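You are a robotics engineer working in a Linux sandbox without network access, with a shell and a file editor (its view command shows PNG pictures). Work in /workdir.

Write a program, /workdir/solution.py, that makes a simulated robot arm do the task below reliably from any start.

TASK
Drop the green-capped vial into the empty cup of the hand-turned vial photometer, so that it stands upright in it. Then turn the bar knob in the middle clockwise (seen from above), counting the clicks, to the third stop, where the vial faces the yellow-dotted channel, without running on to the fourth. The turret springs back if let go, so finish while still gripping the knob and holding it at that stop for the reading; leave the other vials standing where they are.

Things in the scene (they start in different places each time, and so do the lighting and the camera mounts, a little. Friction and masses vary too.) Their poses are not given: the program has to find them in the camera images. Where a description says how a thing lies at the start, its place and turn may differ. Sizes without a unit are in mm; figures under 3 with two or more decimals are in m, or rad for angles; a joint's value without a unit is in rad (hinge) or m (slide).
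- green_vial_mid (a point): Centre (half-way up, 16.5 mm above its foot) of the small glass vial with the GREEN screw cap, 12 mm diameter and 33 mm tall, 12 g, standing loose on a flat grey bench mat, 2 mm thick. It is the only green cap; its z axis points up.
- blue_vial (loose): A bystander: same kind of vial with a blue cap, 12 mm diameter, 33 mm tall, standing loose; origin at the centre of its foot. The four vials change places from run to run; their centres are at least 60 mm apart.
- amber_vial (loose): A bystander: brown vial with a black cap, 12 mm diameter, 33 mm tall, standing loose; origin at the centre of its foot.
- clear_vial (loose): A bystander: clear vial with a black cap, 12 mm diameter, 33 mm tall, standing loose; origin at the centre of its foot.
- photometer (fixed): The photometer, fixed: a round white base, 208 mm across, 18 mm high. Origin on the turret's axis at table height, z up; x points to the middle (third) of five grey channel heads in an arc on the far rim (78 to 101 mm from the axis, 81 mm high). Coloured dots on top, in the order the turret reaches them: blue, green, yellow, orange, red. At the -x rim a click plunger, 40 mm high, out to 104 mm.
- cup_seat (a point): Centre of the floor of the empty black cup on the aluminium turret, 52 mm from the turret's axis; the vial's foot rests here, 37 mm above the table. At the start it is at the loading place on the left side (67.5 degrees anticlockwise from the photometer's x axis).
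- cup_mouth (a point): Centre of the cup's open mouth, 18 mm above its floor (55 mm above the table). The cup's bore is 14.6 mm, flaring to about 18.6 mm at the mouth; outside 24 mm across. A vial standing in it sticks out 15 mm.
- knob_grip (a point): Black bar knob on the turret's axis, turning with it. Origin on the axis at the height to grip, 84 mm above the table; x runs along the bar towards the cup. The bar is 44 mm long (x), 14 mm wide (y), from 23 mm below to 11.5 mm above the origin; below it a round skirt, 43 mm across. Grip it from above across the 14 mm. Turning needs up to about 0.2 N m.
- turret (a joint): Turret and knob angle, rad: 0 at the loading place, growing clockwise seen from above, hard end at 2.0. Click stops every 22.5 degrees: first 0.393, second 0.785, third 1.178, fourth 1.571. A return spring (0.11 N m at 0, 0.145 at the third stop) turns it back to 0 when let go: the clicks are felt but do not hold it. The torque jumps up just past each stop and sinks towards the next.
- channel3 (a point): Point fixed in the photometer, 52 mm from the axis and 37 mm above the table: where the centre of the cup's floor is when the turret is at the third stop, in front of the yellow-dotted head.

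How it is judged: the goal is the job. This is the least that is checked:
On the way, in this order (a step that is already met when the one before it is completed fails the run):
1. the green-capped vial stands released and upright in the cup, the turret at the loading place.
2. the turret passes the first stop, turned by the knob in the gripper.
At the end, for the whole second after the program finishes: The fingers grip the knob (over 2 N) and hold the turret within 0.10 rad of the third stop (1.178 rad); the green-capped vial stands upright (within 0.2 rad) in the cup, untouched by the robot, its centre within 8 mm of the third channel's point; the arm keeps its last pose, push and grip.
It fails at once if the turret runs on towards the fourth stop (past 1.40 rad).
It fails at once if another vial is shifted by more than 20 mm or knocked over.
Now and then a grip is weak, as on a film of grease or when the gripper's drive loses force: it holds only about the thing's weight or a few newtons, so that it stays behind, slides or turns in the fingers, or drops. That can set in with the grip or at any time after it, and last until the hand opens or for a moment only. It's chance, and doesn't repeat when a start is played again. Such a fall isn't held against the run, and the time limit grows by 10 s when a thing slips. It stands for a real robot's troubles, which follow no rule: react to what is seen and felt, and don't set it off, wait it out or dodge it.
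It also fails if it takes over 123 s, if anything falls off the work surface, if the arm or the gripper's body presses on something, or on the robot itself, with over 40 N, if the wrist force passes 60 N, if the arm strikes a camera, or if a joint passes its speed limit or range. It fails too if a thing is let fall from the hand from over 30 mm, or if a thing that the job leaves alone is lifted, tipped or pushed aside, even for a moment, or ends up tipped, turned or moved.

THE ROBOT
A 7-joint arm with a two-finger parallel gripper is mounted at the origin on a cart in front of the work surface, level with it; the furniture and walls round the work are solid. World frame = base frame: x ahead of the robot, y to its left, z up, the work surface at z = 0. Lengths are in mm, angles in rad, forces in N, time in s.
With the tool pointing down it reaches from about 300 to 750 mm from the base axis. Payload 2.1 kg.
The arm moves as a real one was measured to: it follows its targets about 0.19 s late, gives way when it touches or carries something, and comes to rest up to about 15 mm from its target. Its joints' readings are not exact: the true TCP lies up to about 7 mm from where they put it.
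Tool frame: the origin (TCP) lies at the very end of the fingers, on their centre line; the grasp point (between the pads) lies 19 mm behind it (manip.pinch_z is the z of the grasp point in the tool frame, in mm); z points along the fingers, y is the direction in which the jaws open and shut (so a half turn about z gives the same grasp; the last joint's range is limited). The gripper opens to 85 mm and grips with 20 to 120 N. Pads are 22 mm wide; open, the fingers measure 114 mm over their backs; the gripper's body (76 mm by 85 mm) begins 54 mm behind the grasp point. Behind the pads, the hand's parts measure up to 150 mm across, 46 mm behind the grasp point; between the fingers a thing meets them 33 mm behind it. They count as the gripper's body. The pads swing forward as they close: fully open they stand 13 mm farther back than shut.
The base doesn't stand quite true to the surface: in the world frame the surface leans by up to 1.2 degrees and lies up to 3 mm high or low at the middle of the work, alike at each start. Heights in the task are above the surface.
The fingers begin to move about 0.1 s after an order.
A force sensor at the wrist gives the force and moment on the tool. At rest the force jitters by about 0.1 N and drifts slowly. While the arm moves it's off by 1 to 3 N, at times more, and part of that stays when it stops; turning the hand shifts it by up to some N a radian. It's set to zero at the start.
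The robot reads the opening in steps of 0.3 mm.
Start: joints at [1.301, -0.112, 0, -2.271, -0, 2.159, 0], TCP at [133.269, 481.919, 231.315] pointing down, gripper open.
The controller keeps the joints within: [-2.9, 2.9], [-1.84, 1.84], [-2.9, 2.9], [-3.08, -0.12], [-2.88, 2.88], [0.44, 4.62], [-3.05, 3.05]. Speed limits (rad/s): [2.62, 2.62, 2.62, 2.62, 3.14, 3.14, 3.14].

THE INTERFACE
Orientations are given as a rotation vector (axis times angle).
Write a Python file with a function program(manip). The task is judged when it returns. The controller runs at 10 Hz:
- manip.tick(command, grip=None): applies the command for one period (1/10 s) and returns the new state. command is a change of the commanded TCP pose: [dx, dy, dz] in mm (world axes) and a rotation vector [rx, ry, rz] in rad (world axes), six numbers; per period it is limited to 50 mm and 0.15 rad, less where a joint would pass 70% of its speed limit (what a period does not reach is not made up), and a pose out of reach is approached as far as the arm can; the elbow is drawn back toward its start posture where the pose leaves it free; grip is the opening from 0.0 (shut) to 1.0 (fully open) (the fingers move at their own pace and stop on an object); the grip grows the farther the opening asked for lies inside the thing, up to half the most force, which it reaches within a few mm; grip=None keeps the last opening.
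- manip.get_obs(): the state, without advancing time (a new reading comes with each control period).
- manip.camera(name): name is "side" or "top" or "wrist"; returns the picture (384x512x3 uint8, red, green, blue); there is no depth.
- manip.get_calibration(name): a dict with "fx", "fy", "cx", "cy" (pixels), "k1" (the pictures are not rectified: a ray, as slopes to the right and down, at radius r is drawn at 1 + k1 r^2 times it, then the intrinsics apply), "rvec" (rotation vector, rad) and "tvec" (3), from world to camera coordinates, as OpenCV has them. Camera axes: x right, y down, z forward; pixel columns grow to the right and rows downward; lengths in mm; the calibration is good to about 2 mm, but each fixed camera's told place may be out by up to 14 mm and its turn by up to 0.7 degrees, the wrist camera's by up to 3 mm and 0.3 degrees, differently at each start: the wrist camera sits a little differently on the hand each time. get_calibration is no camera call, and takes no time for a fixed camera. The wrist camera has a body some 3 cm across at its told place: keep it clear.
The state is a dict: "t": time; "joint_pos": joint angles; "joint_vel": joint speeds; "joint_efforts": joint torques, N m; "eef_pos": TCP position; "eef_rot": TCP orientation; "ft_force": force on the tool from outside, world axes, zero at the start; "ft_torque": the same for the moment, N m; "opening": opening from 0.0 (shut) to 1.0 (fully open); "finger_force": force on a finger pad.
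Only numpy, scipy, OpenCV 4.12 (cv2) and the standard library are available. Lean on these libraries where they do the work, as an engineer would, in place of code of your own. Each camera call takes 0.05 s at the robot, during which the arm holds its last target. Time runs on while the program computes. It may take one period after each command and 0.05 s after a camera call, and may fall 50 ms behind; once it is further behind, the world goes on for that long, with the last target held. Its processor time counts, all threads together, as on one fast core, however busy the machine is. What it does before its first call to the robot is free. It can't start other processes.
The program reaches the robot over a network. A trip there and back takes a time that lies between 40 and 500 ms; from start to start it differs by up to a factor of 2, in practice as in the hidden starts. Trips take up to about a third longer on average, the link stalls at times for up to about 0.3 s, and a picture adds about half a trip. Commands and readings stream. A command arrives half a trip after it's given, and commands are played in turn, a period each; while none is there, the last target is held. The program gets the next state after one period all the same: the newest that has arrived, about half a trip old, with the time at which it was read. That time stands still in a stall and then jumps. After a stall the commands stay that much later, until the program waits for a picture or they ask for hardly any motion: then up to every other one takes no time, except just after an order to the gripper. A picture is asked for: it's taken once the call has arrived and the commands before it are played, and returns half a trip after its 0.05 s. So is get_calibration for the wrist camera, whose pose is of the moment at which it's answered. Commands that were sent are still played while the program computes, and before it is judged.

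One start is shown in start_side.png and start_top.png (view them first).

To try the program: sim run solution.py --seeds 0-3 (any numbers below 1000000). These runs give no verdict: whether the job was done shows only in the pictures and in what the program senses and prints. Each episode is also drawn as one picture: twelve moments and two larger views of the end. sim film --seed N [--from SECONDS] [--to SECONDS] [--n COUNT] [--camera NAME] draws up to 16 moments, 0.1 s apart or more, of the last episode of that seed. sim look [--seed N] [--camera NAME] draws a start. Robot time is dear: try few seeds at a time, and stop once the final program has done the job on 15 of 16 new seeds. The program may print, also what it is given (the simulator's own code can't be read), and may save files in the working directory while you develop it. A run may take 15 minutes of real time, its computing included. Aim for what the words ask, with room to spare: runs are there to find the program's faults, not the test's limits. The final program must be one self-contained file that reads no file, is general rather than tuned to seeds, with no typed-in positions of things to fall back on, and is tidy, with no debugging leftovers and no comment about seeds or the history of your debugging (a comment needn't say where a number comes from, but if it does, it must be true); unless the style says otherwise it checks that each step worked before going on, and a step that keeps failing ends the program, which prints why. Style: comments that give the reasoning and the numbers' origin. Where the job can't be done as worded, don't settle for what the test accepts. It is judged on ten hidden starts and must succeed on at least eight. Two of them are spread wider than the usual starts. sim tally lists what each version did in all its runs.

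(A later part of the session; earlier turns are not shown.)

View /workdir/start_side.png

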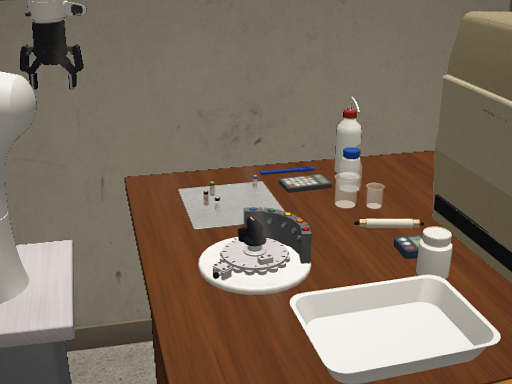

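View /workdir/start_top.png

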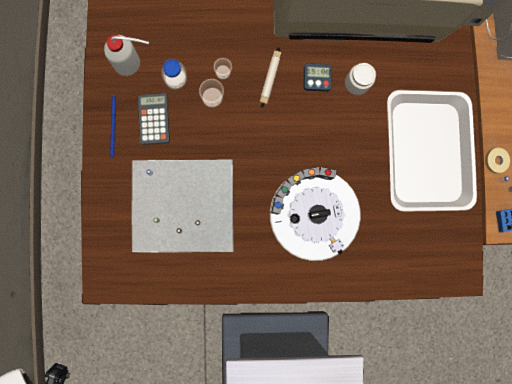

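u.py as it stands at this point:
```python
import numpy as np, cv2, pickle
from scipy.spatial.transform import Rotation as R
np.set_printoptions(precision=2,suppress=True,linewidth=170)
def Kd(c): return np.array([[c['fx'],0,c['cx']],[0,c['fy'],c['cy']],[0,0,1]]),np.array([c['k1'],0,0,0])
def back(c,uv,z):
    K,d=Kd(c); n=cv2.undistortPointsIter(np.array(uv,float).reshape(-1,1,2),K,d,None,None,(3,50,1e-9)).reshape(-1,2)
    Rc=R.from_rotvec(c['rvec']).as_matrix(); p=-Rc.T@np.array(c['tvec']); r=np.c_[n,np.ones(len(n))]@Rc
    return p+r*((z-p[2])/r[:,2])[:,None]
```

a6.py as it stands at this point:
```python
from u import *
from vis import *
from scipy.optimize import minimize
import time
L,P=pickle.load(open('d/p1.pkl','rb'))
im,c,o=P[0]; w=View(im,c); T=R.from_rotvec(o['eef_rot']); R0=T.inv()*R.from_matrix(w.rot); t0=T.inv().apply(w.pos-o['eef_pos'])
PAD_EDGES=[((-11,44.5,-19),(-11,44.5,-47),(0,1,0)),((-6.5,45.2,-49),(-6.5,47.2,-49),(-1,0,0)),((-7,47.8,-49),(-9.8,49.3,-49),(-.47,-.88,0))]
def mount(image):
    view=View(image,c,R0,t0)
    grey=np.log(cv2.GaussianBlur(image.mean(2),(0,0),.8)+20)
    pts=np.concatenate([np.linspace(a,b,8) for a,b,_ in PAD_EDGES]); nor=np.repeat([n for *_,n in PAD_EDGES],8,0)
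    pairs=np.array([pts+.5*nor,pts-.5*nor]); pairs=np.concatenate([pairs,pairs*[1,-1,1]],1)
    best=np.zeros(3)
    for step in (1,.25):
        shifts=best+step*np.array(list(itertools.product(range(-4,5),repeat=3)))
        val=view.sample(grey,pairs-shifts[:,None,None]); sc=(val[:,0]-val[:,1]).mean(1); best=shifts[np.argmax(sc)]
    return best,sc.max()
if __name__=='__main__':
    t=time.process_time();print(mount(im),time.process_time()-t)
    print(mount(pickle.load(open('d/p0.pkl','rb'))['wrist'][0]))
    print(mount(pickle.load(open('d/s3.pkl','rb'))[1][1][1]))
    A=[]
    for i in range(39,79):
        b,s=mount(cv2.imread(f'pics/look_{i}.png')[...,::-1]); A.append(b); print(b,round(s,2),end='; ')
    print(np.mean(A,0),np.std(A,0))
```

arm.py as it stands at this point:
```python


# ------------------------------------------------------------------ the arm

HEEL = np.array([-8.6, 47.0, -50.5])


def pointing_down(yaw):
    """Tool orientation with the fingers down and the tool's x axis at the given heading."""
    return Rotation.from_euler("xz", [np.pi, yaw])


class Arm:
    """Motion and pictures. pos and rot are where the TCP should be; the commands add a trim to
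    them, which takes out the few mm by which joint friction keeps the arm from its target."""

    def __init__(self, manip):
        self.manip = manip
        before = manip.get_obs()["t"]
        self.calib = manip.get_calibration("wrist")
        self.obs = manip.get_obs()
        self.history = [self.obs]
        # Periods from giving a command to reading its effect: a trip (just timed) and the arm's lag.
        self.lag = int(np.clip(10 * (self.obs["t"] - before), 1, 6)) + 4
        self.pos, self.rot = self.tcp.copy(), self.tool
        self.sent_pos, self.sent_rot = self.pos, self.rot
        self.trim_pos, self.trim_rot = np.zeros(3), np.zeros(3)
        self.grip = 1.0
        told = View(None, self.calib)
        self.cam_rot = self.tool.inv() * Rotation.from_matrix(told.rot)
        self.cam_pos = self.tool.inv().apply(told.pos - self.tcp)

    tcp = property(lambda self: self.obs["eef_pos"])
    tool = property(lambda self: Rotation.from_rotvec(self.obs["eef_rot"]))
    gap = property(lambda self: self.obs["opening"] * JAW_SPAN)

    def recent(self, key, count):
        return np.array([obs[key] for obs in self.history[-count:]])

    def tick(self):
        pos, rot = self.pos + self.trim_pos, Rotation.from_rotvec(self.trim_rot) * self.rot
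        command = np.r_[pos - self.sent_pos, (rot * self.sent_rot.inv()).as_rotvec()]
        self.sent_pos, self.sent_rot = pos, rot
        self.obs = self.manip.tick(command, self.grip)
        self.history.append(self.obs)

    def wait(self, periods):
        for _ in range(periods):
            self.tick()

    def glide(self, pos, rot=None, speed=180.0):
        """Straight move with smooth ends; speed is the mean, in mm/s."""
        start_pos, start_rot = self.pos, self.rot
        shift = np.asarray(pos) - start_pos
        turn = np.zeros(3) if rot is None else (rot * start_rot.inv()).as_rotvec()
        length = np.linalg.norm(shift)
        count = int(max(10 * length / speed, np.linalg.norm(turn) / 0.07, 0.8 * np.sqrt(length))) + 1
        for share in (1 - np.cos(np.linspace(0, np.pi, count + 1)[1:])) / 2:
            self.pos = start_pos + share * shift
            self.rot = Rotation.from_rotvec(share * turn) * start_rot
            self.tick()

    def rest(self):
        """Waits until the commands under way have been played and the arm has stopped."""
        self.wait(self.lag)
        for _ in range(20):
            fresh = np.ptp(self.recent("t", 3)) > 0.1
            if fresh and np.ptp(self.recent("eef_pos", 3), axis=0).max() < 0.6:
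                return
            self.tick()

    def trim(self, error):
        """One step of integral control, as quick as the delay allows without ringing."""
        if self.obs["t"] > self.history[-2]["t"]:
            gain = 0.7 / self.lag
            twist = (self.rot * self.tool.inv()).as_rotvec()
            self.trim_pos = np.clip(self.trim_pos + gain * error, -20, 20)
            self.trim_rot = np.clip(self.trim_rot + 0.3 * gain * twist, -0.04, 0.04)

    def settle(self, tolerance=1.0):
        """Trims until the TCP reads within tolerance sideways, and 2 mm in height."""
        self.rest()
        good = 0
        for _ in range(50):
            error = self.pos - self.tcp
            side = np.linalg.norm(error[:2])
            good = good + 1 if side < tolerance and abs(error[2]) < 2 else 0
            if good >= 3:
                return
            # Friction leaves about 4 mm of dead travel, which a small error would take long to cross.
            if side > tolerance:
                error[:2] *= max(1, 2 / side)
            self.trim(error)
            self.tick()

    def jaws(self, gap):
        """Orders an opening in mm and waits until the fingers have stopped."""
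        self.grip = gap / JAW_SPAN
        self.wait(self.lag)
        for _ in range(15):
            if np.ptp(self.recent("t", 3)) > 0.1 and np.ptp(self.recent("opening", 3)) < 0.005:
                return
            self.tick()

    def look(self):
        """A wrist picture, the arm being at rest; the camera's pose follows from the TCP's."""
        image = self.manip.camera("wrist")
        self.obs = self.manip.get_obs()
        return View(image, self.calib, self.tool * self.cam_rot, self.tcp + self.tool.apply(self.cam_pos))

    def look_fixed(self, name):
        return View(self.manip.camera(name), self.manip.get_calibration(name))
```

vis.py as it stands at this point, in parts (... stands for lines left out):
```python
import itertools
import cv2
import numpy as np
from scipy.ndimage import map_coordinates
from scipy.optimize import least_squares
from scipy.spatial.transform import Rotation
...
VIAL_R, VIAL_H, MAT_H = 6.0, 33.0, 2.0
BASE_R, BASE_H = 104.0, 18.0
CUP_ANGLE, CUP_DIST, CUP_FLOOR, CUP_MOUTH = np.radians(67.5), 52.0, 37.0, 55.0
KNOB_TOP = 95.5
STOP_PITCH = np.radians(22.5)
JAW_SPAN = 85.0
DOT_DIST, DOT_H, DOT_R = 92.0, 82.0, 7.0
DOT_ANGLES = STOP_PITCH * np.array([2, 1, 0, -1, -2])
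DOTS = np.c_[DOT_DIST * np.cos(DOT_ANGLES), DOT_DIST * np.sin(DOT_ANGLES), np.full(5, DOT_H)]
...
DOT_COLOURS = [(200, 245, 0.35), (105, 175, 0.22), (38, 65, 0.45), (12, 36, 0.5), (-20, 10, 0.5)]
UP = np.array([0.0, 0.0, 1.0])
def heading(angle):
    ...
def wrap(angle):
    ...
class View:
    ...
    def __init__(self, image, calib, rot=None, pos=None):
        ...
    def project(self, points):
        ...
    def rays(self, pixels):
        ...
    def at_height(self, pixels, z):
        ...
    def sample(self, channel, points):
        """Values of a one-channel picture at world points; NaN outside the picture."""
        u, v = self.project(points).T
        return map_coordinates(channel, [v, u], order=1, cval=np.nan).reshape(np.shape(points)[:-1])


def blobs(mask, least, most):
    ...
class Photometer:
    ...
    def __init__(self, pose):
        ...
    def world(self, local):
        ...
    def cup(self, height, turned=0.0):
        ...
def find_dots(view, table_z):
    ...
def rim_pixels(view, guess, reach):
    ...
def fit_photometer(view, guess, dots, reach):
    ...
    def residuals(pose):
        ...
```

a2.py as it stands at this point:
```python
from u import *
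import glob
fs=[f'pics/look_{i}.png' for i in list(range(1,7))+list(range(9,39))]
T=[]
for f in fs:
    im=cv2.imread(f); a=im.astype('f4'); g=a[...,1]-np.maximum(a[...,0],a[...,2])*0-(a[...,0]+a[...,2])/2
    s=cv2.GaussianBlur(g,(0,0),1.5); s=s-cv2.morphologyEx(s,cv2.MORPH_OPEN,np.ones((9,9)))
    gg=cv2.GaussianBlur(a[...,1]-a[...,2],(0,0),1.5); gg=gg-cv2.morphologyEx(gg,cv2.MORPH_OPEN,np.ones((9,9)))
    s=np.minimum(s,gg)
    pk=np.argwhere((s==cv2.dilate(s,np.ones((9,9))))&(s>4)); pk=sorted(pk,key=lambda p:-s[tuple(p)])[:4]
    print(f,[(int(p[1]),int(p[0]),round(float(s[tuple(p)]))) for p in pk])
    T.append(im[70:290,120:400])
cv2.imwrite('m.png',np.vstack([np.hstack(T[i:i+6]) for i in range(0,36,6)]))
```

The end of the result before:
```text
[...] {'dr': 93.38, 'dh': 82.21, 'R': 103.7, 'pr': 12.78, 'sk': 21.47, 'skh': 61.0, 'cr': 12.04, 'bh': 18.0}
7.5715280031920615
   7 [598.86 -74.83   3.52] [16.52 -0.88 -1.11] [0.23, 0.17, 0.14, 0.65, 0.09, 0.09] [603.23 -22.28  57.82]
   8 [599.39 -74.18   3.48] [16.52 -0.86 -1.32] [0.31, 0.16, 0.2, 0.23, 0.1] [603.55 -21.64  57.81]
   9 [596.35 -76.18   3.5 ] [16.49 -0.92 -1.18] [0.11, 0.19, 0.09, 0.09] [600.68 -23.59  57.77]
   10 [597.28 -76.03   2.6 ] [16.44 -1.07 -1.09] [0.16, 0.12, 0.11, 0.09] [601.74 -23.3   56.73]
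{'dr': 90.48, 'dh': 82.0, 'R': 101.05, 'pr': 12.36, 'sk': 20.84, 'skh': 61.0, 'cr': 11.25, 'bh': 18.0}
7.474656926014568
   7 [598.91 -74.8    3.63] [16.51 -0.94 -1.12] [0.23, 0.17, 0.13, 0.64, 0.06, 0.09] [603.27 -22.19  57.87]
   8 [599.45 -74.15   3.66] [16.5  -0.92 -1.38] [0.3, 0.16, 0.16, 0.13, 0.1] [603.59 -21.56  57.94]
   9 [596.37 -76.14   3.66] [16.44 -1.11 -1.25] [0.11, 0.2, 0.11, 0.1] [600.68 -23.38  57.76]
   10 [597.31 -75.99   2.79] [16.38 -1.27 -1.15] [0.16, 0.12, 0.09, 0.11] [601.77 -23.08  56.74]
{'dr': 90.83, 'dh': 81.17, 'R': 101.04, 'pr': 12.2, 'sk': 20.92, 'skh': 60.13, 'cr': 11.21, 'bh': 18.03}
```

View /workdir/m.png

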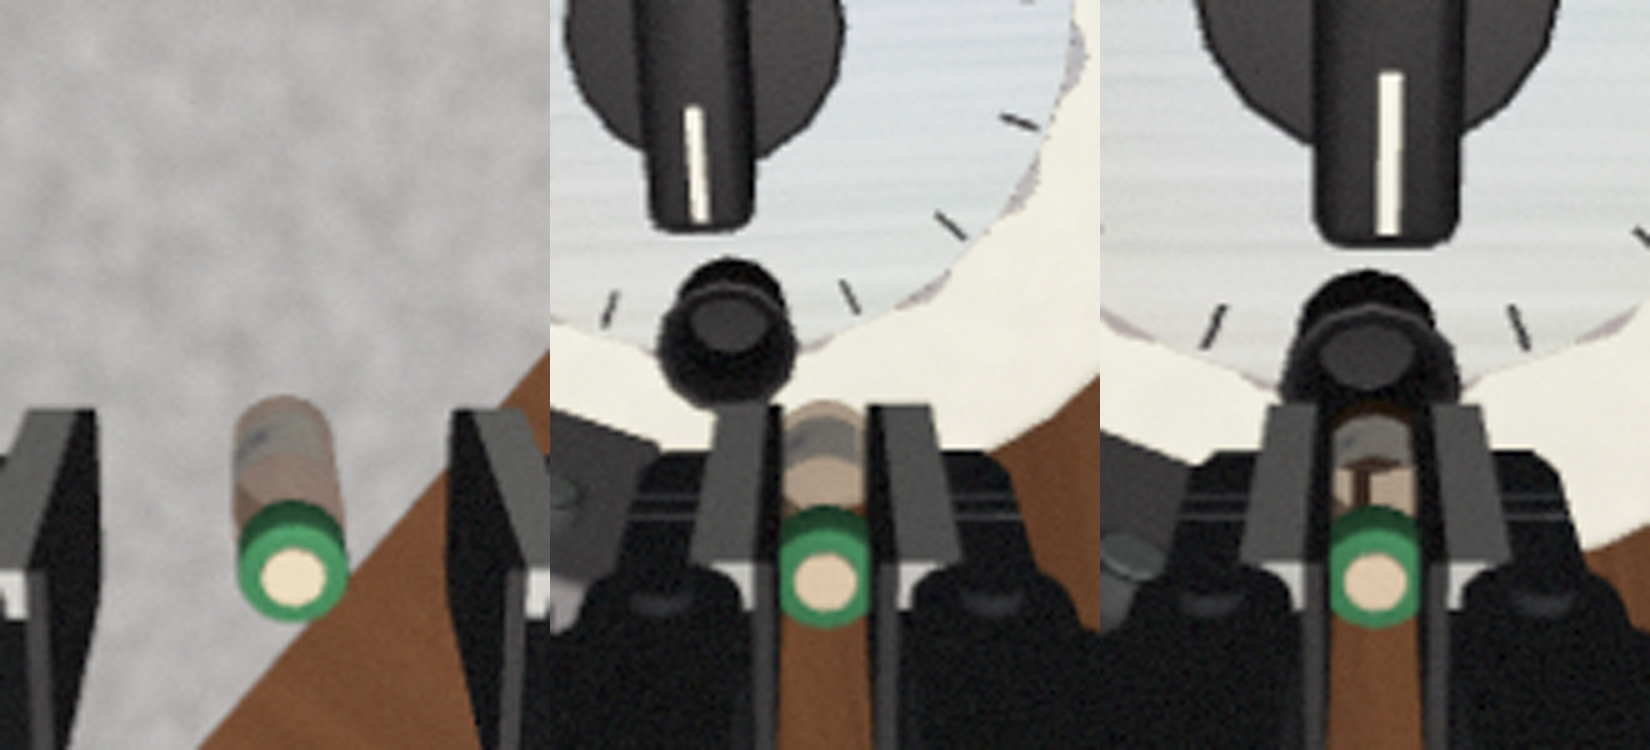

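```bash
cd /workdir; cat > solution.py <<'E'
"""Puts the green-capped vial into the photometer's cup, then turns the knob to the third stop.

The top camera says roughly where things are (to some 25 mm). Everything finer is measured with
the wrist camera, relative to the hand and just before it is needed, so that the errors of the
joint readings drop out. Lengths are in mm, angles in rad, forces in N.
"""
import itertools

import cv2
import numpy as np
from scipy.ndimage import map_coordinates
from scipy.optimize import least_squares
from scipy.spatial.transform import Rotation

# From the task description; heights are above the table.
VIAL_R, VIAL_H, MAT_H = 6.0, 33.0, 2.0
BASE_R, BASE_H = 104.0, 18.0
CUP_ANGLE, CUP_DIST, CUP_FLOOR, CUP_MOUTH = np.radians(67.5), 52.0, 37.0, 55.0
SKIRT_H, KNOB_W = 61.0, 14.0
STOP_PITCH = np.radians(22.5)
THIRD_STOP = 3 * STOP_PITCH
JAW_SPAN = 85.0

# Sizes as the wrist camera sees them: fitted to its pictures, the scale checked by touch.
RIM_R, SKIRT_R = 101.0, 20.85           # edge of the base's white top, and of the knob's skirt
DOT_DIST, DOT_H, DOT_R = 90.5, 82.0, 6.3
SEPTUM_R, CAP_R = 3.0, 5.0              # the pale disc in a cap's top, and the cap
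DOT_ANGLES = STOP_PITCH * np.array([2, 1, 0, -1, -2])
DOTS = np.c_[DOT_DIST * np.cos(DOT_ANGLES), DOT_DIST * np.sin(DOT_ANGLES), np.full(5, DOT_H)]
# Hue band (degrees) and least saturation: the blue, green, yellow, orange and red dots; the cap.
DOT_COLOURS = [(200, 245, 0.35), (105, 175, 0.22), (36, 65, 0.45), (12, 35, 0.5), (-20, 10, 0.5)]
CAP_COLOUR = (95, 172, 0.27)
# Light-on-black edges of a fully open finger in the tool frame: two ends, and the way to the light.
PAD_EDGES = [((-11, 44.5, -19), (-11, 44.5, -47), (0, 1, 0)),
             ((-6.5, 45.2, -49), (-6.5, 47.2, -49), (-1, 0, 0)),
             ((-7, 47.8, -49), (-9.8, 49.3, -49), (-0.47, -0.88, 0))]

TRAVEL_Z = 135.0      # a held vial's foot then passes 20 mm above the knob, the highest thing near
GRIP_DEPTH = 14.0     # fingertips below the vial's top; it sticks 15 mm out of the cup
KNOB_GRIP_Z = 69.0    # fingertips 8 mm above the skirt, 26 mm of the bar between the pads
OPEN_GAP = 34.0       # 10 mm to spare on each side of vial or bar, and far from other vials
VIAL_GAP = 6.0        # asked-for opening: a firm grip, and no pad force once the vial is gone
FIRM = 12.0           # a sound grip is over 20 N; the knob's 0.2 N m needs 9 N on 22 mm pads
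UP = np.array([0.0, 0.0, 1.0])


class StepFailed(Exception):
    """A step did not work out; the message says why."""


def heading(angle):
    """Level unit vector(s) at the angle(s)."""
    return np.stack([np.cos(angle), np.sin(angle), np.zeros_like(angle, float)], -1)


def azimuth(vector):
    return np.arctan2(vector[1], vector[0])


def wrap(angle):
    return (angle + np.pi) % (2 * np.pi) - np.pi


def level(vector):
    return np.linalg.norm(vector[:2])


def pointing_down(yaw):
    """Tool orientation with the fingers down and the tool's x axis at the given heading."""
    return Rotation.from_euler("xz", [np.pi, yaw])


# ---------------------------------------------------------------- seeing

class View:
    """A picture with the lens and the pose (camera to world) of the camera that took it."""

    def __init__(self, image, calib, rot=None, pos=None):
        self.image, self.f = image.astype(np.float32), calib["fx"]
        self.hsv = cv2.split(cv2.cvtColor(self.image / 255, cv2.COLOR_RGB2HSV))
        self.grey = self.image.mean(2)
        self.K = np.array([[calib["fx"], 0, calib["cx"]], [0, calib["fy"], calib["cy"]], [0, 0, 1]])
        self.dist = np.array([calib["k1"], 0, 0, 0])
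        if rot is None:
            rot, pos = told_pose(calib)
        self.rot, self.pos = rot.as_matrix(), pos

    def project(self, points):
        local = (np.reshape(points, (-1, 3)) - self.pos) @ self.rot
        slopes = local[:, :2] / local[:, 2:]
        slopes *= 1 + self.dist[0] * np.sum(slopes ** 2, 1, keepdims=True)
        return slopes * self.K.diagonal()[:2] + self.K[:2, 2]

    def rays(self, pixels):
        slopes = cv2.undistortPoints(np.array(pixels, float).reshape(-1, 1, 2), self.K, self.dist)
        return cv2.convertPointsToHomogeneous(slopes).reshape(-1, 3) @ self.rot.T

    def at_height(self, pixel, z):
        ray = self.rays(pixel)[0]
        return self.pos + ray * (z - self.pos[2]) / ray[2]

    def sample(self, channel, points):
        """Values of a one-channel picture at world points; NaN outside the picture."""
        u, v = self.project(points).T
        return map_coordinates(channel, [v, u], order=1, cval=np.nan).reshape(np.shape(points)[:-1])

    def disc_area(self, centre, radius):
        """Pixels covered by a small level disc."""
        _, along, across = (ends := self.project(centre + radius * np.eye(3, k=-1))) - ends[0]
        return np.pi * abs(np.linalg.det([along, across]))

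    def coloured(self, low, high, least_sat, least_val=0.12):
        hue, sat, val = self.hsv
        return ((hue - low) % 360 < high - low) & (sat > least_sat) & (val > least_val)

    def patches(self, mask, z, radius):
        """(pixel, point at height z, area over that of a disc of the radius) for the mask's patches."""
        _, _, stats, centres = cv2.connectedComponentsWithStats(mask.astype(np.uint8), connectivity=4)
        big = np.flatnonzero(stats[1:, cv2.CC_STAT_AREA] >= 6) + 1
        found = [(centres[k], self.at_height(centres[k], z), stats[k, cv2.CC_STAT_AREA]) for k in big]
        return [(pixel, point, area / self.disc_area(point, radius)) for pixel, point, area in found]


def told_pose(calib):
    rot = Rotation.from_rotvec(calib["rvec"]).inv()
    return rot, -rot.apply(calib["tvec"])


def mount_shift(view):
    """How far the wrist camera sits from its told place: the shift that lays PAD_EDGES on the
    picture. The view is in the tool frame, the hand fully open."""
    grey = np.log(cv2.GaussianBlur(view.grey, (0, 0), 0.8) + 20)
    points = np.concatenate([np.linspace(start, end, 8) for start, end, _ in PAD_EDGES])
    to_light = 0.5 * np.repeat([edge[2] for edge in PAD_EDGES], 8, 0)
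    pairs = np.array([points + to_light, points - to_light])
    pairs = np.concatenate([pairs, pairs * [1, -1, 1]], 1)
    best = np.zeros(3)
    for step in (1.0, 0.25):
        shifts = best + step * np.array(list(itertools.product(range(-4, 5), repeat=3)))
        values = view.sample(grey, pairs - shifts[:, None, None])
        contrast = (values[:, 0] - values[:, 1]).mean(1)
        best = shifts[np.argmax(contrast)]
    # A true match scores 0.65 or more; without one the told place is the better guess.
    return best if contrast.max() > 0.4 else np.zeros(3)


class Photometer:
    """The photometer's pose: x, y, z, yaw and two small tilts."""

    def __init__(self, pose):
        self.pose = np.array(pose, float)
        self.origin = self.pose[:3]
        self.rot = Rotation.from_euler("zxy", self.pose[3:]).as_matrix()
        self.cup_yaw = self.pose[3] + CUP_ANGLE

    def world(self, local):
        return self.origin + np.asarray(local) @ self.rot.T

    def cup(self, height):
        """Point on the cup's axis, the turret at the loading place."""
        return self.world(CUP_DIST * heading(CUP_ANGLE) + height * UP)


def dot_patches(view, table_z):
    """(dot number, pixel, point, relative area) of everything coloured and sized like a dot."""
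    # The orange dot has the wood's hue, but is brighter.
    bright = min(1.3 * np.median(view.hsv[2][::4, ::4]), 0.6)
    return [(k, *patch) for k, colour in enumerate(DOT_COLOURS)
            for patch in view.patches(view.coloured(*colour, bright if k == 3 else 0.15),
                                      table_z + DOT_H, DOT_R) if 0.3 < patch[2] < 3]


def find_photometer(view):
    """Rough pose from the arc of dots: each pair proposes one, and the other dots vote."""
    patches = dot_patches(view, 0.0)
    best, best_votes = None, 2.0
    for (i, _, a, _), (j, _, b, _) in itertools.combinations(patches, 2):
        if i == j or abs(level(b - a) / level(DOTS[j] - DOTS[i]) - 1) > 0.15:
            continue
        yaw = wrap(azimuth(b - a) - azimuth(DOTS[j] - DOTS[i]))
        origin = (a + b) / 2 - Rotation.from_euler("z", yaw).apply((DOTS[i] + DOTS[j]) / 2)
        guess = Photometer([*origin, yaw, 0, 0])
        expected, misses = guess.world(DOTS), np.full(5, np.inf)
        for k, _, point, _ in patches:
            misses[k] = min(misses[k], level(point - expected[k]))
        votes = np.sum(1 - misses[misses < 8] / 30)
        if votes > best_votes:
            best, best_votes = guess, votes
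    if best is None:
        raise StepFailed("the photometer's dots are not to be seen")
    return best


def circle_edge(view, guess, radius, height, degrees, reach, light_inside):
    """Rays to the edge of a circle round the photometer's axis, sought along radii."""
    radii = radius + np.arange(-reach, reach, 0.25) * (1 if light_inside else -1)
    lines = guess.world(heading(np.radians(degrees))[:, None] * radii[:, None] + height * UP)
    profiles = view.sample(view.grey, lines)
    light = 0.8 * np.percentile(np.nan_to_num(profiles[:, 0]), 75)
    edges = []
    for line, profile in zip(lines, profiles):
        drop = profile[:-8] - profile[8:]
        k = int(np.argmax(drop))
        if drop[k] > 25 and profile[k] > light:
            span = slice(max(k - 2, 0), k + 11)
            steps = np.maximum(-np.diff(profile[span]), 0) ** 2
            edges.append(np.average((line[span][1:] + line[span][:-1]) / 2, 0, steps))
    return view.rays(view.project(edges)) if edges else np.zeros((0, 3))


def track_photometer(view, guess):
    """Refines a pose that is good to about 10 mm, on the dots, the base's rim and the knob's skirt.
    They lie 82, 18 and 61 mm high, so together they fix the cup's mouth (55 mm) between them."""
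    expected = guess.world(DOTS)
    # A dot partly behind a finger would have a false centre, hence the test on its area.
    dots = {k: pixel for k, pixel, point, area in dot_patches(view, guess.origin[2])
            if level(point - expected[k]) < 14 and 0.75 < area < 1.4}
    if not dots:
        raise StepFailed("lost sight of the photometer's dots")
    rim_angles = np.r_[70:162:3, 198:290:3]           # clear of the heads and the plunger
    skirt_angles = 67.5 + np.r_[60:121:6, 240:301:6]  # clear of the bar

    def residuals(pose, circles):
        model = Photometer(pose)
        eye = (view.pos - model.origin) @ model.rot
        parts = []
        for rays, radius, height, weight in circles:
            local = rays @ model.rot
            hits = eye + local * ((height - eye[2]) / local[:, 2:])
            parts.append(weight * (np.hypot(hits[:, 0], hits[:, 1]) - radius))
        dot_misses = view.project(model.world(DOTS[list(dots)])) - list(dots.values())
        # The tilts are a degree or so; the last term keeps them there where little is seen.
        return np.concatenate(parts + [2 * dot_misses.ravel(), 15 * pose[4:]])

    for reach in (14, 5):
        circles = [(circle_edge(view, guess, RIM_R, BASE_H, rim_angles, reach, True), RIM_R, BASE_H, 0.6)]
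        if reach == 5:
            skirt = circle_edge(view, guess, SKIRT_R, SKIRT_H, skirt_angles, 4, False)
            circles.append((skirt, SKIRT_R, SKIRT_H, 1.0))
        fit = least_squares(residuals, guess.pose, args=(circles,), loss="soft_l1", f_scale=0.4,
                            x_scale="jac", max_nfev=15)
        guess = Photometer(fit.x)
    if np.sum(np.abs(fit.fun[:len(circles[0][0])]) < 0.8) < 15:
        raise StepFailed("the photometer's outline does not fit the picture")
    return guess


def green_spots(view, photometer):
    """Places within reach where the top picture has a small green spot, likeliest first.
    The cap is 5 pixels across there and pale, so it is told from its surroundings, not by hue."""
    red, green, blue = cv2.split(view.image - cv2.medianBlur(view.image.astype(np.uint8), 11))
    score = np.minimum(cv2.GaussianBlur(green - red, (0, 0), 1.5),
                       cv2.GaussianBlur(green - (red + blue) / 2, (0, 0), 1.5) * 1.5)
    score = np.where(cv2.GaussianBlur(green - blue, (0, 0), 1.5) > 1, score, 0)
    spots = []
    for v, u in np.argwhere((score == cv2.dilate(score, np.ones((9, 9)))) & (score > 4)):
        point = view.at_height([u, v], MAT_H + VIAL_H)
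        if point[0] > 250 and 280 < level(point) < 780 and level(point - photometer.world(DOTS[1])) > 20:
            # A vial stands free; the green of displays and labels lies among other edges.
            around = point + 20 * heading(np.linspace(0, 2 * np.pi, 24, endpoint=False))
            ring = view.sample(view.grey, around)
            spots.append((score[v, u] / (15 + np.median(np.abs(ring - np.median(ring)))), point))
    return [point for _, point in sorted(spots, key=lambda spot: -spot[0])]


def green_patches(view, near, within):
    """Cap-coloured patches of about a cap's size, placed at near's height, nearest to it first."""
    mask = cv2.morphologyEx(view.coloured(*CAP_COLOUR).astype(np.uint8), cv2.MORPH_CLOSE, np.ones((3, 3)))
    points = [point for _, point, area in view.patches(mask, near[2], CAP_R)
              if 0.25 < area < 2.5 and level(point - near) < within]
    return sorted(points, key=lambda point: level(point - near))


def measure_cap(view, point):
    """Centre of the top of an upright green cap near the point, or None if there is none.
    The septum shows best in red; its apparent size gives the distance, to about 1 %."""
    red, green = view.image[..., 0], view.image[..., 1]
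    spokes = heading(np.linspace(0, 2 * np.pi, 32, endpoint=False))
    # Start from where a pale disc in a green ring fits best.
    starts = point + np.array([(x, y, 0) for x in range(-4, 5) for y in range(-4, 5)])
    around = starts[:, None] + 4 * spokes
    fit = (view.sample(red, starts[:, None] + 1.5 * spokes).mean(1)
           + view.sample(green, around).mean(1) - 2 * view.sample(red, around).mean(1))
    centre = starts[np.argmax(np.nan_to_num(fit))]
    radii = np.arange(0.05, 4.4, 0.1)
    for _ in range(5):
        profiles = view.sample(red, centre + spokes[:, None] * radii[:, None])
        pale, ring = profiles[:, :15].mean(), np.median(profiles[:, 38:])
        if not pale - ring > 35:
            return None
        edge = 0.1 * ((profiles[:, :40] - ring) / (pale - ring)).clip(-0.1, 1.1).sum(1)
        centre = centre + 2 * edge @ spokes / len(spokes)
        centre = view.pos + (centre - view.pos) * np.clip(SEPTUM_R / edge.mean(), 0.9, 1.1)
    ringed = view.sample(green - red, centre + 4 * spokes) > 10
    return centre if edge.std() < 0.25 and ringed.mean() > 0.9 else None


def find_cap(view, near, within):
    """The top of the upright green cap within the distance of near, or None."""
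    caps = (measure_cap(view, point) for point in green_patches(view, near, within))
    return next((cap for cap in caps if cap is not None), None)


# ---------------------------------------------------------------- moving

class Arm:
    """Motion and pictures. pos and rot are the commanded pose."""

    # Joint friction lets the arm stick up to 5 mm either side of its target. A 2.5 Hz circle of
    # this radius on the target moves it by about 1 mm, and lets it follow small steps to 1 mm.
    DITHER = 7.0

    def __init__(self, manip):
        self.manip = manip
        start = manip.get_obs()["t"]
        self.calib = manip.get_calibration("wrist")
        self.obs = manip.get_obs()
        self.history = [self.obs]
        # Periods from a command to the reading of its effect: the clock has just shown half a
        # trip; a trip may take a third longer, and arm and fingers add about 0.3 s.
        self.lag = int(np.clip(27 * (self.obs["t"] - start), 1, 7)) + 3
        self.pos, self.rot, self.grip = self.tcp.copy(), self.tool, 1.0
        self.sent_pos, self.sent_rot = self.pos, self.rot
        self.offset = np.zeros(3)  # commanded less reached position, when last at rest and free
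        rot, pos = told_pose(self.calib)
        self.cam_rot, self.cam_pos = self.tool.inv() * rot, self.to_tool(pos)
        self.mount_known = False

    tcp = property(lambda self: self.obs["eef_pos"])
    tool = property(lambda self: Rotation.from_rotvec(self.obs["eef_rot"]))
    yaw = property(lambda self: azimuth(self.tool.apply([1, 0, 0])))
    gap = property(lambda self: self.obs["opening"] * JAW_SPAN)
    squeeze = property(lambda self: self.obs["finger_force"])

    def to_tool(self, point):
        return self.tool.inv().apply(point - self.tcp)

    def to_world(self, point):
        return self.tcp + self.tool.apply(point)

    def recent(self, key, count):
        return np.array([obs[key] for obs in self.history[-count:]])

    def tick(self, dither=0.0):
        pos = self.pos + dither * heading(np.pi / 2 * len(self.history))
        command = np.r_[pos - self.sent_pos, (self.rot * self.sent_rot.inv()).as_rotvec()]
        self.sent_pos, self.sent_rot = pos, self.rot
        self.obs = self.manip.tick(command, self.grip)
        self.history.append(self.obs)

    def wait(self, periods):
        for _ in range(periods):
            self.tick()

    def glide(self, target, rot=None, speed=180.0):
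        """Straight move with smooth ends, at a mean of at most speed mm/s and 0.7 rad/s."""
        start_pos, start_rot = self.pos, self.rot
        shift = target + self.offset - start_pos
        turn = np.zeros(3) if rot is None else (rot * start_rot.inv()).as_rotvec()
        length = np.linalg.norm(shift)
        count = int(max(10 * length / speed, np.linalg.norm(turn) / 0.07, 0.8 * np.sqrt(length))) + 1
        for share in (1 - np.cos(np.linspace(0, np.pi, count + 1)[1:])) / 2:
            self.pos = start_pos + share * shift
            self.rot = Rotation.from_rotvec(share * turn) * start_rot
            self.tick()

    def rise(self, z=TRAVEL_Z):
        self.glide(np.r_[(self.pos - self.offset)[:2], z])

    def shake_down(self):
        """Dithers the arm to the middle of its friction band, fading out."""
        for share in (1, 1, 1, 1, 1, 0.9, 0.75, 0.5):
            self.tick(share * self.DITHER)

    def creep(self, shift, speed, limit=8.0):
        """Slow dithered move, which stays straight. Stops, returning False, if the force passes
        the limit; at 0.6 N/mm of stiffness the commands under way then add a few N."""
        free = self.obs["ft_force"]
        count = int(10 * np.linalg.norm(shift) / speed) + 1
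        for _ in range(count):
            self.pos = self.pos + shift / count
            self.tick(self.DITHER)
            if np.linalg.norm(self.obs["ft_force"] - free) > limit:
                return False
        self.shake_down()
        return True

    def jaws(self, gap):
        """Orders an opening in mm and waits until the fingers have stopped."""
        self.grip, before = gap / JAW_SPAN, self.gap
        for count in range(self.lag + 15):
            self.tick()
            begun = abs(self.gap - before) > 1 or count > self.lag + 3
            if begun and np.ptp(self.recent("t", 4)) > 0.15 and np.ptp(self.recent("opening", 4)) < 0.005:
                return

    def look(self, free=True):
        """A wrist picture. The call waits for the commands under way, and the pause for the arm
        to stop; the camera's pose then follows from the TCP's without another trip."""
        self.wait(4)
        image = self.manip.camera("wrist")
        self.obs = self.manip.get_obs()
        if free:
            self.offset = np.clip(self.pos - self.tcp, -15, 15)
        if not self.mount_known:
            self.cam_pos = self.cam_pos + mount_shift(View(image, self.calib, self.cam_rot, self.cam_pos))
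            self.mount_known = True
        return View(image, self.calib, self.tool * self.cam_rot, self.to_world(self.cam_pos))

    def look_down(self):
        return View(self.manip.camera("top"), self.manip.get_calibration("top"))

    def align(self, measure, tolerance, what):
        """Looks and corrects until the move that measure(view) asks for is within the tolerance
        (tool axes). Every further look allows a little more, so as not to chase the noise."""
        for attempt in range(6):
            error = measure(self.look())
            print("  align", what, round(self.obs["t"], 1), self.tool.inv().apply(error))  # DEV
            if np.all(np.abs(self.tool.inv().apply(error)) < np.multiply(tolerance, 1 + 0.15 * attempt)):
                return error
            if np.linalg.norm(error) > 25:
                break
            self.pos = self.pos + error * (1.0 if attempt == 0 else 0.8)
            self.shake_down()
        raise StepFailed(f"could not line up with {what}")


# ---------------------------------------------------------------- the job

class Job:
    def __init__(self, manip):
        self.arm = Arm(manip)
        top = self.arm.look_down()
        self.photometer = find_photometer(top)
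        self.photometer_seen_close = False
        self.spots = green_spots(top, self.photometer)

    def report(self, text):
        print(f"{self.arm.obs['t']:6.1f} s  {text}")

    def grasp_yaw(self, point):
        """The yaw needed at the cup, so that the vial is not turned on the way; but close to the
        photometer the jaws (75 mm each side, higher up) must open along its rim."""
        away = point - self.photometer.origin
        if level(away) > BASE_R + 90:
            return self.photometer.cup_yaw
        return min(azimuth(away), azimuth(-away), key=lambda yaw: abs(wrap(yaw - azimuth(point) - 0.5)))

    def find_vial(self):
        """Visits the green spots until the wrist camera sees the cap; returns its top."""
        for spot in self.spots[:3]:
            self.arm.glide(np.r_[spot[:2], TRAVEL_Z], pointing_down(self.grasp_yaw(spot)))
            view = self.arm.look()
            cap = find_cap(view, spot, 250)
            if cap is not None:
                # From this far the known height is better than the one from the septum's size.
                return view.at_height(view.project(cap), MAT_H + VIAL_H)
        raise StepFailed("no upright green-capped vial found")

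    def pick(self, cap):
        """Grips the upright vial from above and lifts it; returns the hand's orientation at the grip."""
        arm = self.arm
        arm.grip = OPEN_GAP / JAW_SPAN
        arm.glide(cap + 22 * UP, pointing_down(self.grasp_yaw(cap)))
        arm.shake_down()

        def to_grip(view):
            nonlocal cap
            cap = find_cap(view, cap, 25)
            if cap is None:
                raise StepFailed("the vial is not where it was seen")
            print("  cap", cap)  # DEV
            return cap - GRIP_DEPTH * UP - arm.tcp

        move = to_grip(arm.look())
        arm.pos = arm.pos + move * [1, 1, 0]
        if not arm.creep(move * UP, 40):
            raise StepFailed("the fingers met something on the way down to the vial")
        # Across the jaws it must be close, or the first pad to arrive tips the vial.
        arm.align(to_grip, (3, 1.3, 2.2), "the vial")
        for _ in range(2):
            arm.jaws(VIAL_GAP)
            print("  grip", arm.gap, arm.squeeze)  # DEV
            if arm.squeeze > FIRM:
                break
            self.report(f"weak grip on the vial ({arm.squeeze:.0f} N)")
            arm.jaws(OPEN_GAP)
        else:
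            raise StepFailed("no firm grip on the vial")
        self.held_cap, self.held_tool = arm.to_tool(cap), arm.tool
        arm.rise()

    def held_foot(self, view):
        """Where the foot of the vial in the hand is; this notices if it has slid or gone."""
        arm = self.arm
        cap = find_cap(view, arm.to_world(self.held_cap), 15)
        if cap is None or arm.gap < VIAL_GAP + 0.5:
            raise StepFailed("the vial has slipped from the fingers")
        self.held_cap = arm.to_tool(cap)
        print("  held", self.held_cap, arm.gap, arm.squeeze)  # DEV
        # When gripped it stood square to the table, as the photometer does.
        axis = (arm.tool * self.held_tool.inv()).apply(self.photometer.rot[:, 2])
        return cap - VIAL_H * axis

    def see_photometer(self, view):
        guess = self.photometer if self.photometer_seen_close else find_photometer(view)
        self.photometer = track_photometer(view, guess)
        self.photometer_seen_close = True
        print("  phot", self.photometer.origin, np.degrees(self.photometer.pose[3:]))  # DEV

    def insert(self):
        """Lowers the held vial into the cup and lets go. The jaws open along the turret's rim,
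        which keeps the fingers clear of the knob and the channel heads."""
        arm = self.arm
        hover = CUP_MOUTH + 7

        def to_hover(view):
            self.see_photometer(view)
            return self.photometer.cup(hover) - self.held_foot(view)

        arm.glide(np.r_[self.photometer.cup(0)[:2], TRAVEL_Z], pointing_down(self.photometer.cup_yaw))
        for _ in range(2):
            move = to_hover(arm.look())
            # Sideways first: until then the hand may be above the knob or a head.
            start = arm.tcp
            arm.glide(start + move * [1, 1, 0], pointing_down(self.photometer.cup_yaw))
            arm.glide(start + move + 2 * UP)
            arm.shake_down()
            # The flared mouth takes the foot within 3.3 mm; the way down may use up half of that.
            rest = arm.align(to_hover, (1.2, 1.2, 3), "the cup")
            foot_below = VIAL_H + self.held_cap[2]
            # Stop just short of the cup's floor, or of the fingertips reaching its mouth.
            foot_z = max(CUP_FLOOR + 0.5, CUP_MOUTH + 1.5 - foot_below)
            down = rest + self.photometer.cup(foot_z) - self.photometer.cup(hover)
            goal = arm.tcp + down
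            arm.creep(down, 16)
            view = arm.look(free=False)
            short = (self.held_foot(view) - self.photometer.cup(foot_z))
            print("  inserted", short, arm.tcp - goal, arm.obs["ft_force"])  # DEV
            if short[2] < 8 and level(short) < 5:
                arm.jaws(OPEN_GAP - 6)
                return
            self.report("the vial caught on the cup's rim")
            arm.rise(TRAVEL_Z - 25)
        raise StepFailed("the vial does not go into the cup")

    def check_vial_in_cup(self):
        """Rises from the cup and sees whether the cap is where that of a seated vial would be."""
        arm = self.arm
        arm.rise(TRAVEL_Z - 15)
        view = arm.look()
        self.see_photometer(view)
        seated = self.photometer.cup(CUP_FLOOR + VIAL_H)
        cap = find_cap(view, seated, 15)
        if cap is not None:  # DEV
            print("  seated", cap - seated, view.at_height(view.project(cap), seated[2]) - seated)  # DEV
        if cap is None or level(view.at_height(view.project(cap), seated[2]) - seated) > 4.5:
            raise StepFailed("the vial does not stand in the cup")

    def load(self):
        cap = self.find_vial()
        self.pick(cap)
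        self.report("vial lifted")
        self.insert()
        self.check_vial_in_cup()
        self.report("vial stands in the cup")

    def reach_knob(self):
        """Brings the open fingers down on both sides of the bar, the TCP on the turret's axis."""
        arm = self.arm

        def to_grip(view):
            self.see_photometer(view)
            return self.photometer.world(KNOB_GRIP_Z * UP) - arm.tcp

        arm.grip = OPEN_GAP / JAW_SPAN
        arm.glide(self.photometer.world((TRAVEL_Z - 15) * UP), pointing_down(self.photometer.cup_yaw))
        arm.shake_down()
        move = to_grip(arm.look())
        arm.pos = arm.pos + move * [1, 1, 0]
        if not arm.creep(move * UP, 40):
            raise StepFailed("the fingers met something on the way down to the knob")
        arm.align(to_grip, (2.5, 2, 3), "the knob")

    def turned(self):
        """The turret's angle, as long as the bar lies flat between the pads."""
        return wrap(self.photometer.cup_yaw - self.arm.yaw)

    def turn_knob(self):
        """Grips the bar and turns it clockwise, counting clicks; returns their number."""
        arm = self.arm
        felt, clicks = [], []
        commanded = 0.0

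        def step(angle):
            nonlocal commanded
            commanded += angle
            arm.rot = pointing_down(self.photometer.cup_yaw - commanded)
            arm.tick()
            # A bar that twists in the fingers forces them apart: 2 mm is 0.09 rad on 22 mm pads.
            if arm.squeeze < FIRM or abs(arm.gap - KNOB_W) > 2:
                raise StepFailed(f"lost hold of the knob ({arm.squeeze:.0f} N, {arm.gap:.1f} mm)")
            # A click is a jump of about 0.1 N m after the slow fall; the noise is 0.01 N m.
            now, torque = self.turned(), arm.obs["ft_torque"][2]
            before = [t for a, t in felt if 0.005 < now - a < 0.12]
            if now > max(clicks, default=0) + 0.25 and before and torque - min(before) > 0.045:
                clicks.append(now)
                self.report(f"click {len(clicks)} at {now:.2f} rad")
            felt.append((now, torque))

        def turn_by(angle):
            count = int(abs(angle) / 0.03) + 1
            for part in [angle / count] * count + [0.0] * (arm.lag + 2):
                step(part)

        arm.jaws(0)
        # A click is reported up to a second late, too late to stop on. So turn by angle to the
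        # stop, then feel on in small steps, never near the 1.40 rad at which it has run on.
        turn_by(THIRD_STOP + 0.06)
        for _ in range(3):
            if len(clicks) < 3 and self.turned() < THIRD_STOP + 0.05:
                turn_by(0.03)
        for _ in range(3):
            if abs(THIRD_STOP - self.turned()) > 0.03:
                turn_by(THIRD_STOP - self.turned())
        if abs(THIRD_STOP - self.turned()) > 0.06:
            raise StepFailed(f"the turret rests at {self.turned():.2f} rad")
        return len(clicks)

    def turn_back(self):
        """Leads the turret back before letting go, so that the spring does not fling it."""
        self.arm.glide(self.arm.pos - self.arm.offset, pointing_down(self.photometer.cup_yaw))
        self.arm.wait(4)
        self.arm.jaws(OPEN_GAP)

    def run(self):
        self.load()
        self.reach_knob()
        for _ in range(4):
            try:
                clicks = self.turn_knob()
                self.report(f"holding the turret at {self.turned():.3f} rad after {clicks} clicks")
                return
            except StepFailed as failure:
                self.report(failure)
                self.turn_back()
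        raise StepFailed("the knob could not be turned to the third stop")


def program(manip):
    try:
        Job(manip).run()
    except StepFailed as failure:
        print("Stopped:", failure)
E
cat > a8.py <<'E'
from u import *
import time
from solution import *
import a6
D=pickle.load(open('d/p0.pkl','rb'))
T=[]
for i in list(range(1,7))+list(range(9,39)):
    im=cv2.imread(f'pics/look_{i}.png'); t=time.process_time(); v=View(im[...,::-1],D['top'][1]); ph=find_photometer(v); s=green_spots(v,ph); print(i,round(time.process_time()-t,2),ph.pose[:4],[x[:2] for x in s[:3]])
    u=np.round(v.project(s[0])[0]).astype(int); T.append(cv2.resize(im[u[1]-10:u[1]+11,u[0]-10:u[0]+11],(126,126),interpolation=cv2.INTER_CUBIC))
cv2.imwrite('m.png',np.vstack([np.hstack(T[i:i+9]) for i in range(0,36,9)]))
L,P,C=pickle.load(open('d/s3.pkl','rb')); c=C['wrist'][0]
def V(k):
    o=P[k][2]; T=R.from_rotvec(o['eef_rot']); return View(P[k][1],c,T*a6.R0,o['eef_pos']+T.apply(a6.t0+[0,-.75,2.5]))
for k in range(1,7): print(k,find_cap(V(k),np.array([529,349,35.]),100))
for k in range(7,11): print(k,find_cap(V(k),P[k][2]['eef_pos']+14*UP,100)-P[k][2]['eef_pos'])
g=find_photometer(V(7))
for k in range(7,14):
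    t=time.process_time();g=track_photometer(V(k),g); print(k,g.origin,np.degrees(g.pose[3:]),g.cup(55),g.world(69*UP)-P[k][2]['eef_pos'],time.process_time()-t,[(a,round(d,2)) for a,b,c_,d in dot_patches(V(k),3)])
E
python3 a8.py
```

View /workdir/m.png

```text
1 0.06 [612.93 -49.22   0.    -0.1 ] [array([545.36, 217.7 ]), array([642.23, 357.51]), array([760.74, -43.99])]
2 0.06 [490.77 -30.77   0.    -0.24] [array([711.12,  79.46]), array([770.03, -67.27]), array([774.89, -17.2 ])]
3 0.05 [571.05 -62.79   0.     0.25] [array([710.99,  70.52]), array([774.83, -28.59]), array([505.76, 346.83])]
4 0.05 [471.69  -5.96   0.    -0.21] [array([765.54, -16.85]), array([763.02, -60.09]), array([695.46, 310.09])]
5 0.05 [587.63  -4.31   0.     0.05] [array([777.2 , -24.13]), array([774.73, -65.19]), array([711.1 , 296.55])]
6 0.05 [469.04  41.57   0.    -0.07] [array([762.99, -73.84]), array([708.77,  75.05]), array([538.65, 213.38])]
9 0.05 [535.27  15.77   0.     0.05] [array([767.74, -46.57]), array([624.35, 364.29]), array([770.34,   3.41])]
10 0.05 [396.43 -60.41   0.    -0.51] [array([755.96, -82.71]), array([760.76, -39.43]), array([701.77, 289.8 ])]
11 0.05 [587.44 -28.6    0.    -0.6 ] [array([772.49, -28.5 ]), array([767.68, -71.76]), array([684.95,  -4.96])]
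12 0.05 [625.02 -43.96   0.    -0.59] [array([722.44,  70.22]), array([503.74, 233.72]), array([730.58, -35.97])]
13 0.06 [527.04 -12.48   0.     0.72] [array([770.02, -71.86]), array([772.5 , -26.22]), array([751.31, -73.32])]
14 0.05 [466.68 -60.91   0.    -0.58] [array([765.32, -83.14]), array([722.39, 289.77]), array([706.39,  68.4 ])]
15 0.05 [558.67 -60.69  -0.    -0.53] [array([765.33, -80.84]), array([ 574.67, -159.83]), array([652.87, -30.88])]
16 0.05 [601.85 -49.38  -0.    -0.26] [array([500.6 , 304.53]), array([720.21,  74.76]), array([ 661.14, -128.98])]
17 0.05 [523.02 -36.51  -0.    -0.09] [array([774.71, -81.28]), array([715.32, 283.01]), array([758.3 , -82.82])]
18 0.05 [554.49  10.     0.    -0.09] [array([779.56, -19.66]), array([777.08, -60.7 ]), array([758.33, -64.47])]
19 0.05 [446.46   0.6    0.    -0.2 ] [array([763.03, -55.51]), array([441.81, 352.02]), array([704.43,  90.8 ])]
20 0.05 [518.79  15.09   0.    -0.44] [array([751.33, -66.45]), array([756.18, -23.32]), array([704.36, 301.06])]
21 0.05 [502.87 -23.27   0.     0.05] [array([758.43, -37.06]), array([753.63, -80.31]), array([681.34,  69.04])]
22 0.05 [525.26 -27.63   0.    -0.51] [array([777.08, -60.7 ]), array([749.29,  -9.44]), array([706.71,  90.75])]
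23 0.06 [590.81 -85.89   0.    -0.21] [array([774.72, -90.49]), array([547.13, 308.52]), array([715.42,  59.2 ])]
24 0.05 [399.81  59.01   0.    -0.31] [array([760.67, -64.57]), array([706.65,  86.28]), array([453.79, 269.73])]
25 0.05 [542.45   7.49   0.     0.54] [array([774.85, -24.03]), array([772.38, -67.38]), array([711.17, 298.8 ])]
26 0.05 [439.55  69.29   0.    -0.23] [array([765.35, -62.48]), array([447.88, 314.08]), array([711.22,  86.17])]
27 0.05 [455.22  -9.74   0.    -0.73] [array([765.38, -51.04]), array([554.46, -14.37]), array([706.85,  99.68])]
28 0.05 [468.45 -29.88   0.    -0.46] [array([763.11, -34.97]), array([760.65, -76.03]), array([701.77, 289.8 ])]
29 0.05 [598.49 -57.44  -0.    -0.07] [array([710.9 ,  63.81]), array([762.98, -83.03]), array([770.12, -35.25])]
30 0.05 [582.93  10.31   0.     0.18] [array([779.56, -19.66]), array([777.08, -62.99]), array([657.17, -53.6 ])]
31 0.06 [587.79 -56.78   0.    -0.14] [array([772.39, -60.5 ]), array([777.22, -19.57]), array([387.05, 211.47])]
32 0.05 [445.66 -16.01   0.    -0.03] [array([755.96, -85.01]), array([758.41, -41.62]), array([694.68, 280.82])]
33 0.06 [534.35 -12.68   0.     0.17] [array([531.83, 319.8 ]), array([717.98,  79.29]), array([607.16, -81.18])]
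34 0.05 [545.18  59.     0.     0.45] [array([774.72, -72.07]), array([777.18, -28.68]), array([755.98, -73.53])]
35 0.05 [383.99 -44.67   0.     0.11] [array([ 452.54, -121.48]), array([762.98, -85.33]), array([765.42, -41.9 ])]
36 0.05 [428.33 -40.95   0.     0.29] [array([760.64, -82.93]), array([765.43, -39.62]), array([744.3 , -84.48])]
37 0.05 [453.65  20.     0.     0.03] [array([765.32, -85.44]), array([767.75, -42.  ]), array([746.62, -86.88])]
38 0.05 [506.31  -2.1    0.    -0.22] [array([774.71, -83.58]), array([715.51,  65.92]), array([505.5 , 209.47])]
1 [530.6  351.19  29.11]
2 [529.49 349.43  35.5 ]
3 [528.46 350.05  34.57]
4 [528.44 350.54  34.17]
5 [528.33 349.95  34.93]
6 [529.69 348.85  35.35]
7 [ 0.36  1.82 15.89]
8 [ 0.21  1.57 16.07]
9 [ 0.04  1.67 15.9 ]
10 [ 0.29  2.05 15.29]
7 [598.81 -74.8    3.63] [16.5  -0.92 -1.11] [603.19 -22.21  57.89] [ 10.92 -41.52 -66.39] 0.04539998199999973 [(0, np.float64(0.8)), (1, np.float64(0.96)), (1, np.float64(1.33)), (2, np.float64(0.97)), (3, np.float64(0.92)), (4, np.float64(0.91)), (4, np.float64(0.52))]
8 [599.4  -74.17   3.43] [16.57 -0.81 -1.28] [603.56 -21.67  57.8 ] [ -5.33 -51.51 -14.99] 0.042643732000000156 [(1, np.float64(0.73)), (1, np.float64(0.95)), (2, np.float64(0.96)), (3, np.float64(0.92)), (4, np.float64(0.94))]
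9 [596.29 -76.31   3.36] [16.41 -1.14 -1.09] [600.78 -23.53  57.42] [-10.79  -0.79 -49.96] 0.04696950099999997 [(1, np.float64(1.15)), (2, np.float64(0.97)), (3, np.float64(0.92)), (4, np.float64(0.94)), (4, np.float64(0.51))]
10 [597.29 -76.02   2.68] [16.42 -1.08 -1.12] [601.74 -23.29  56.8 ] [ -1.16  -1.64 -42.43] 0.044114828999999744 [(1, np.float64(1.1)), (2, np.float64(0.97)), (3, np.float64(0.93)), (4, np.float64(0.94)), (4, np.float64(0.5))]
11 [596.97 -76.17   3.59] [16.49 -1.06 -1.15] [601.33 -23.45  57.73] [ -6.38  -0.69 -37.91] 0.0438784520000004 [(3, np.float64(0.93)), (4, np.float64(0.94)), (4, np.float64(0.49))]
12 [597.65 -75.7    2.21] [16.27 -1.39 -1.15] [602.21 -22.69  56.05] [-8.38  0.5  -0.79] 0.04805419500000019 [(1, np.float64(0.33)), (3, np.float64(0.9)), (4, np.float64(0.95)), (4, np.float64(0.43))]
13 [597.49 -75.24   2.22] [16.09 -1.33 -1.13] [602.22 -22.31  56.11] [ 0.68 -0.11 -1.53] 0.04363667900000001 [(3, np.float64(0.9)), (4, np.float64(0.93))]
```

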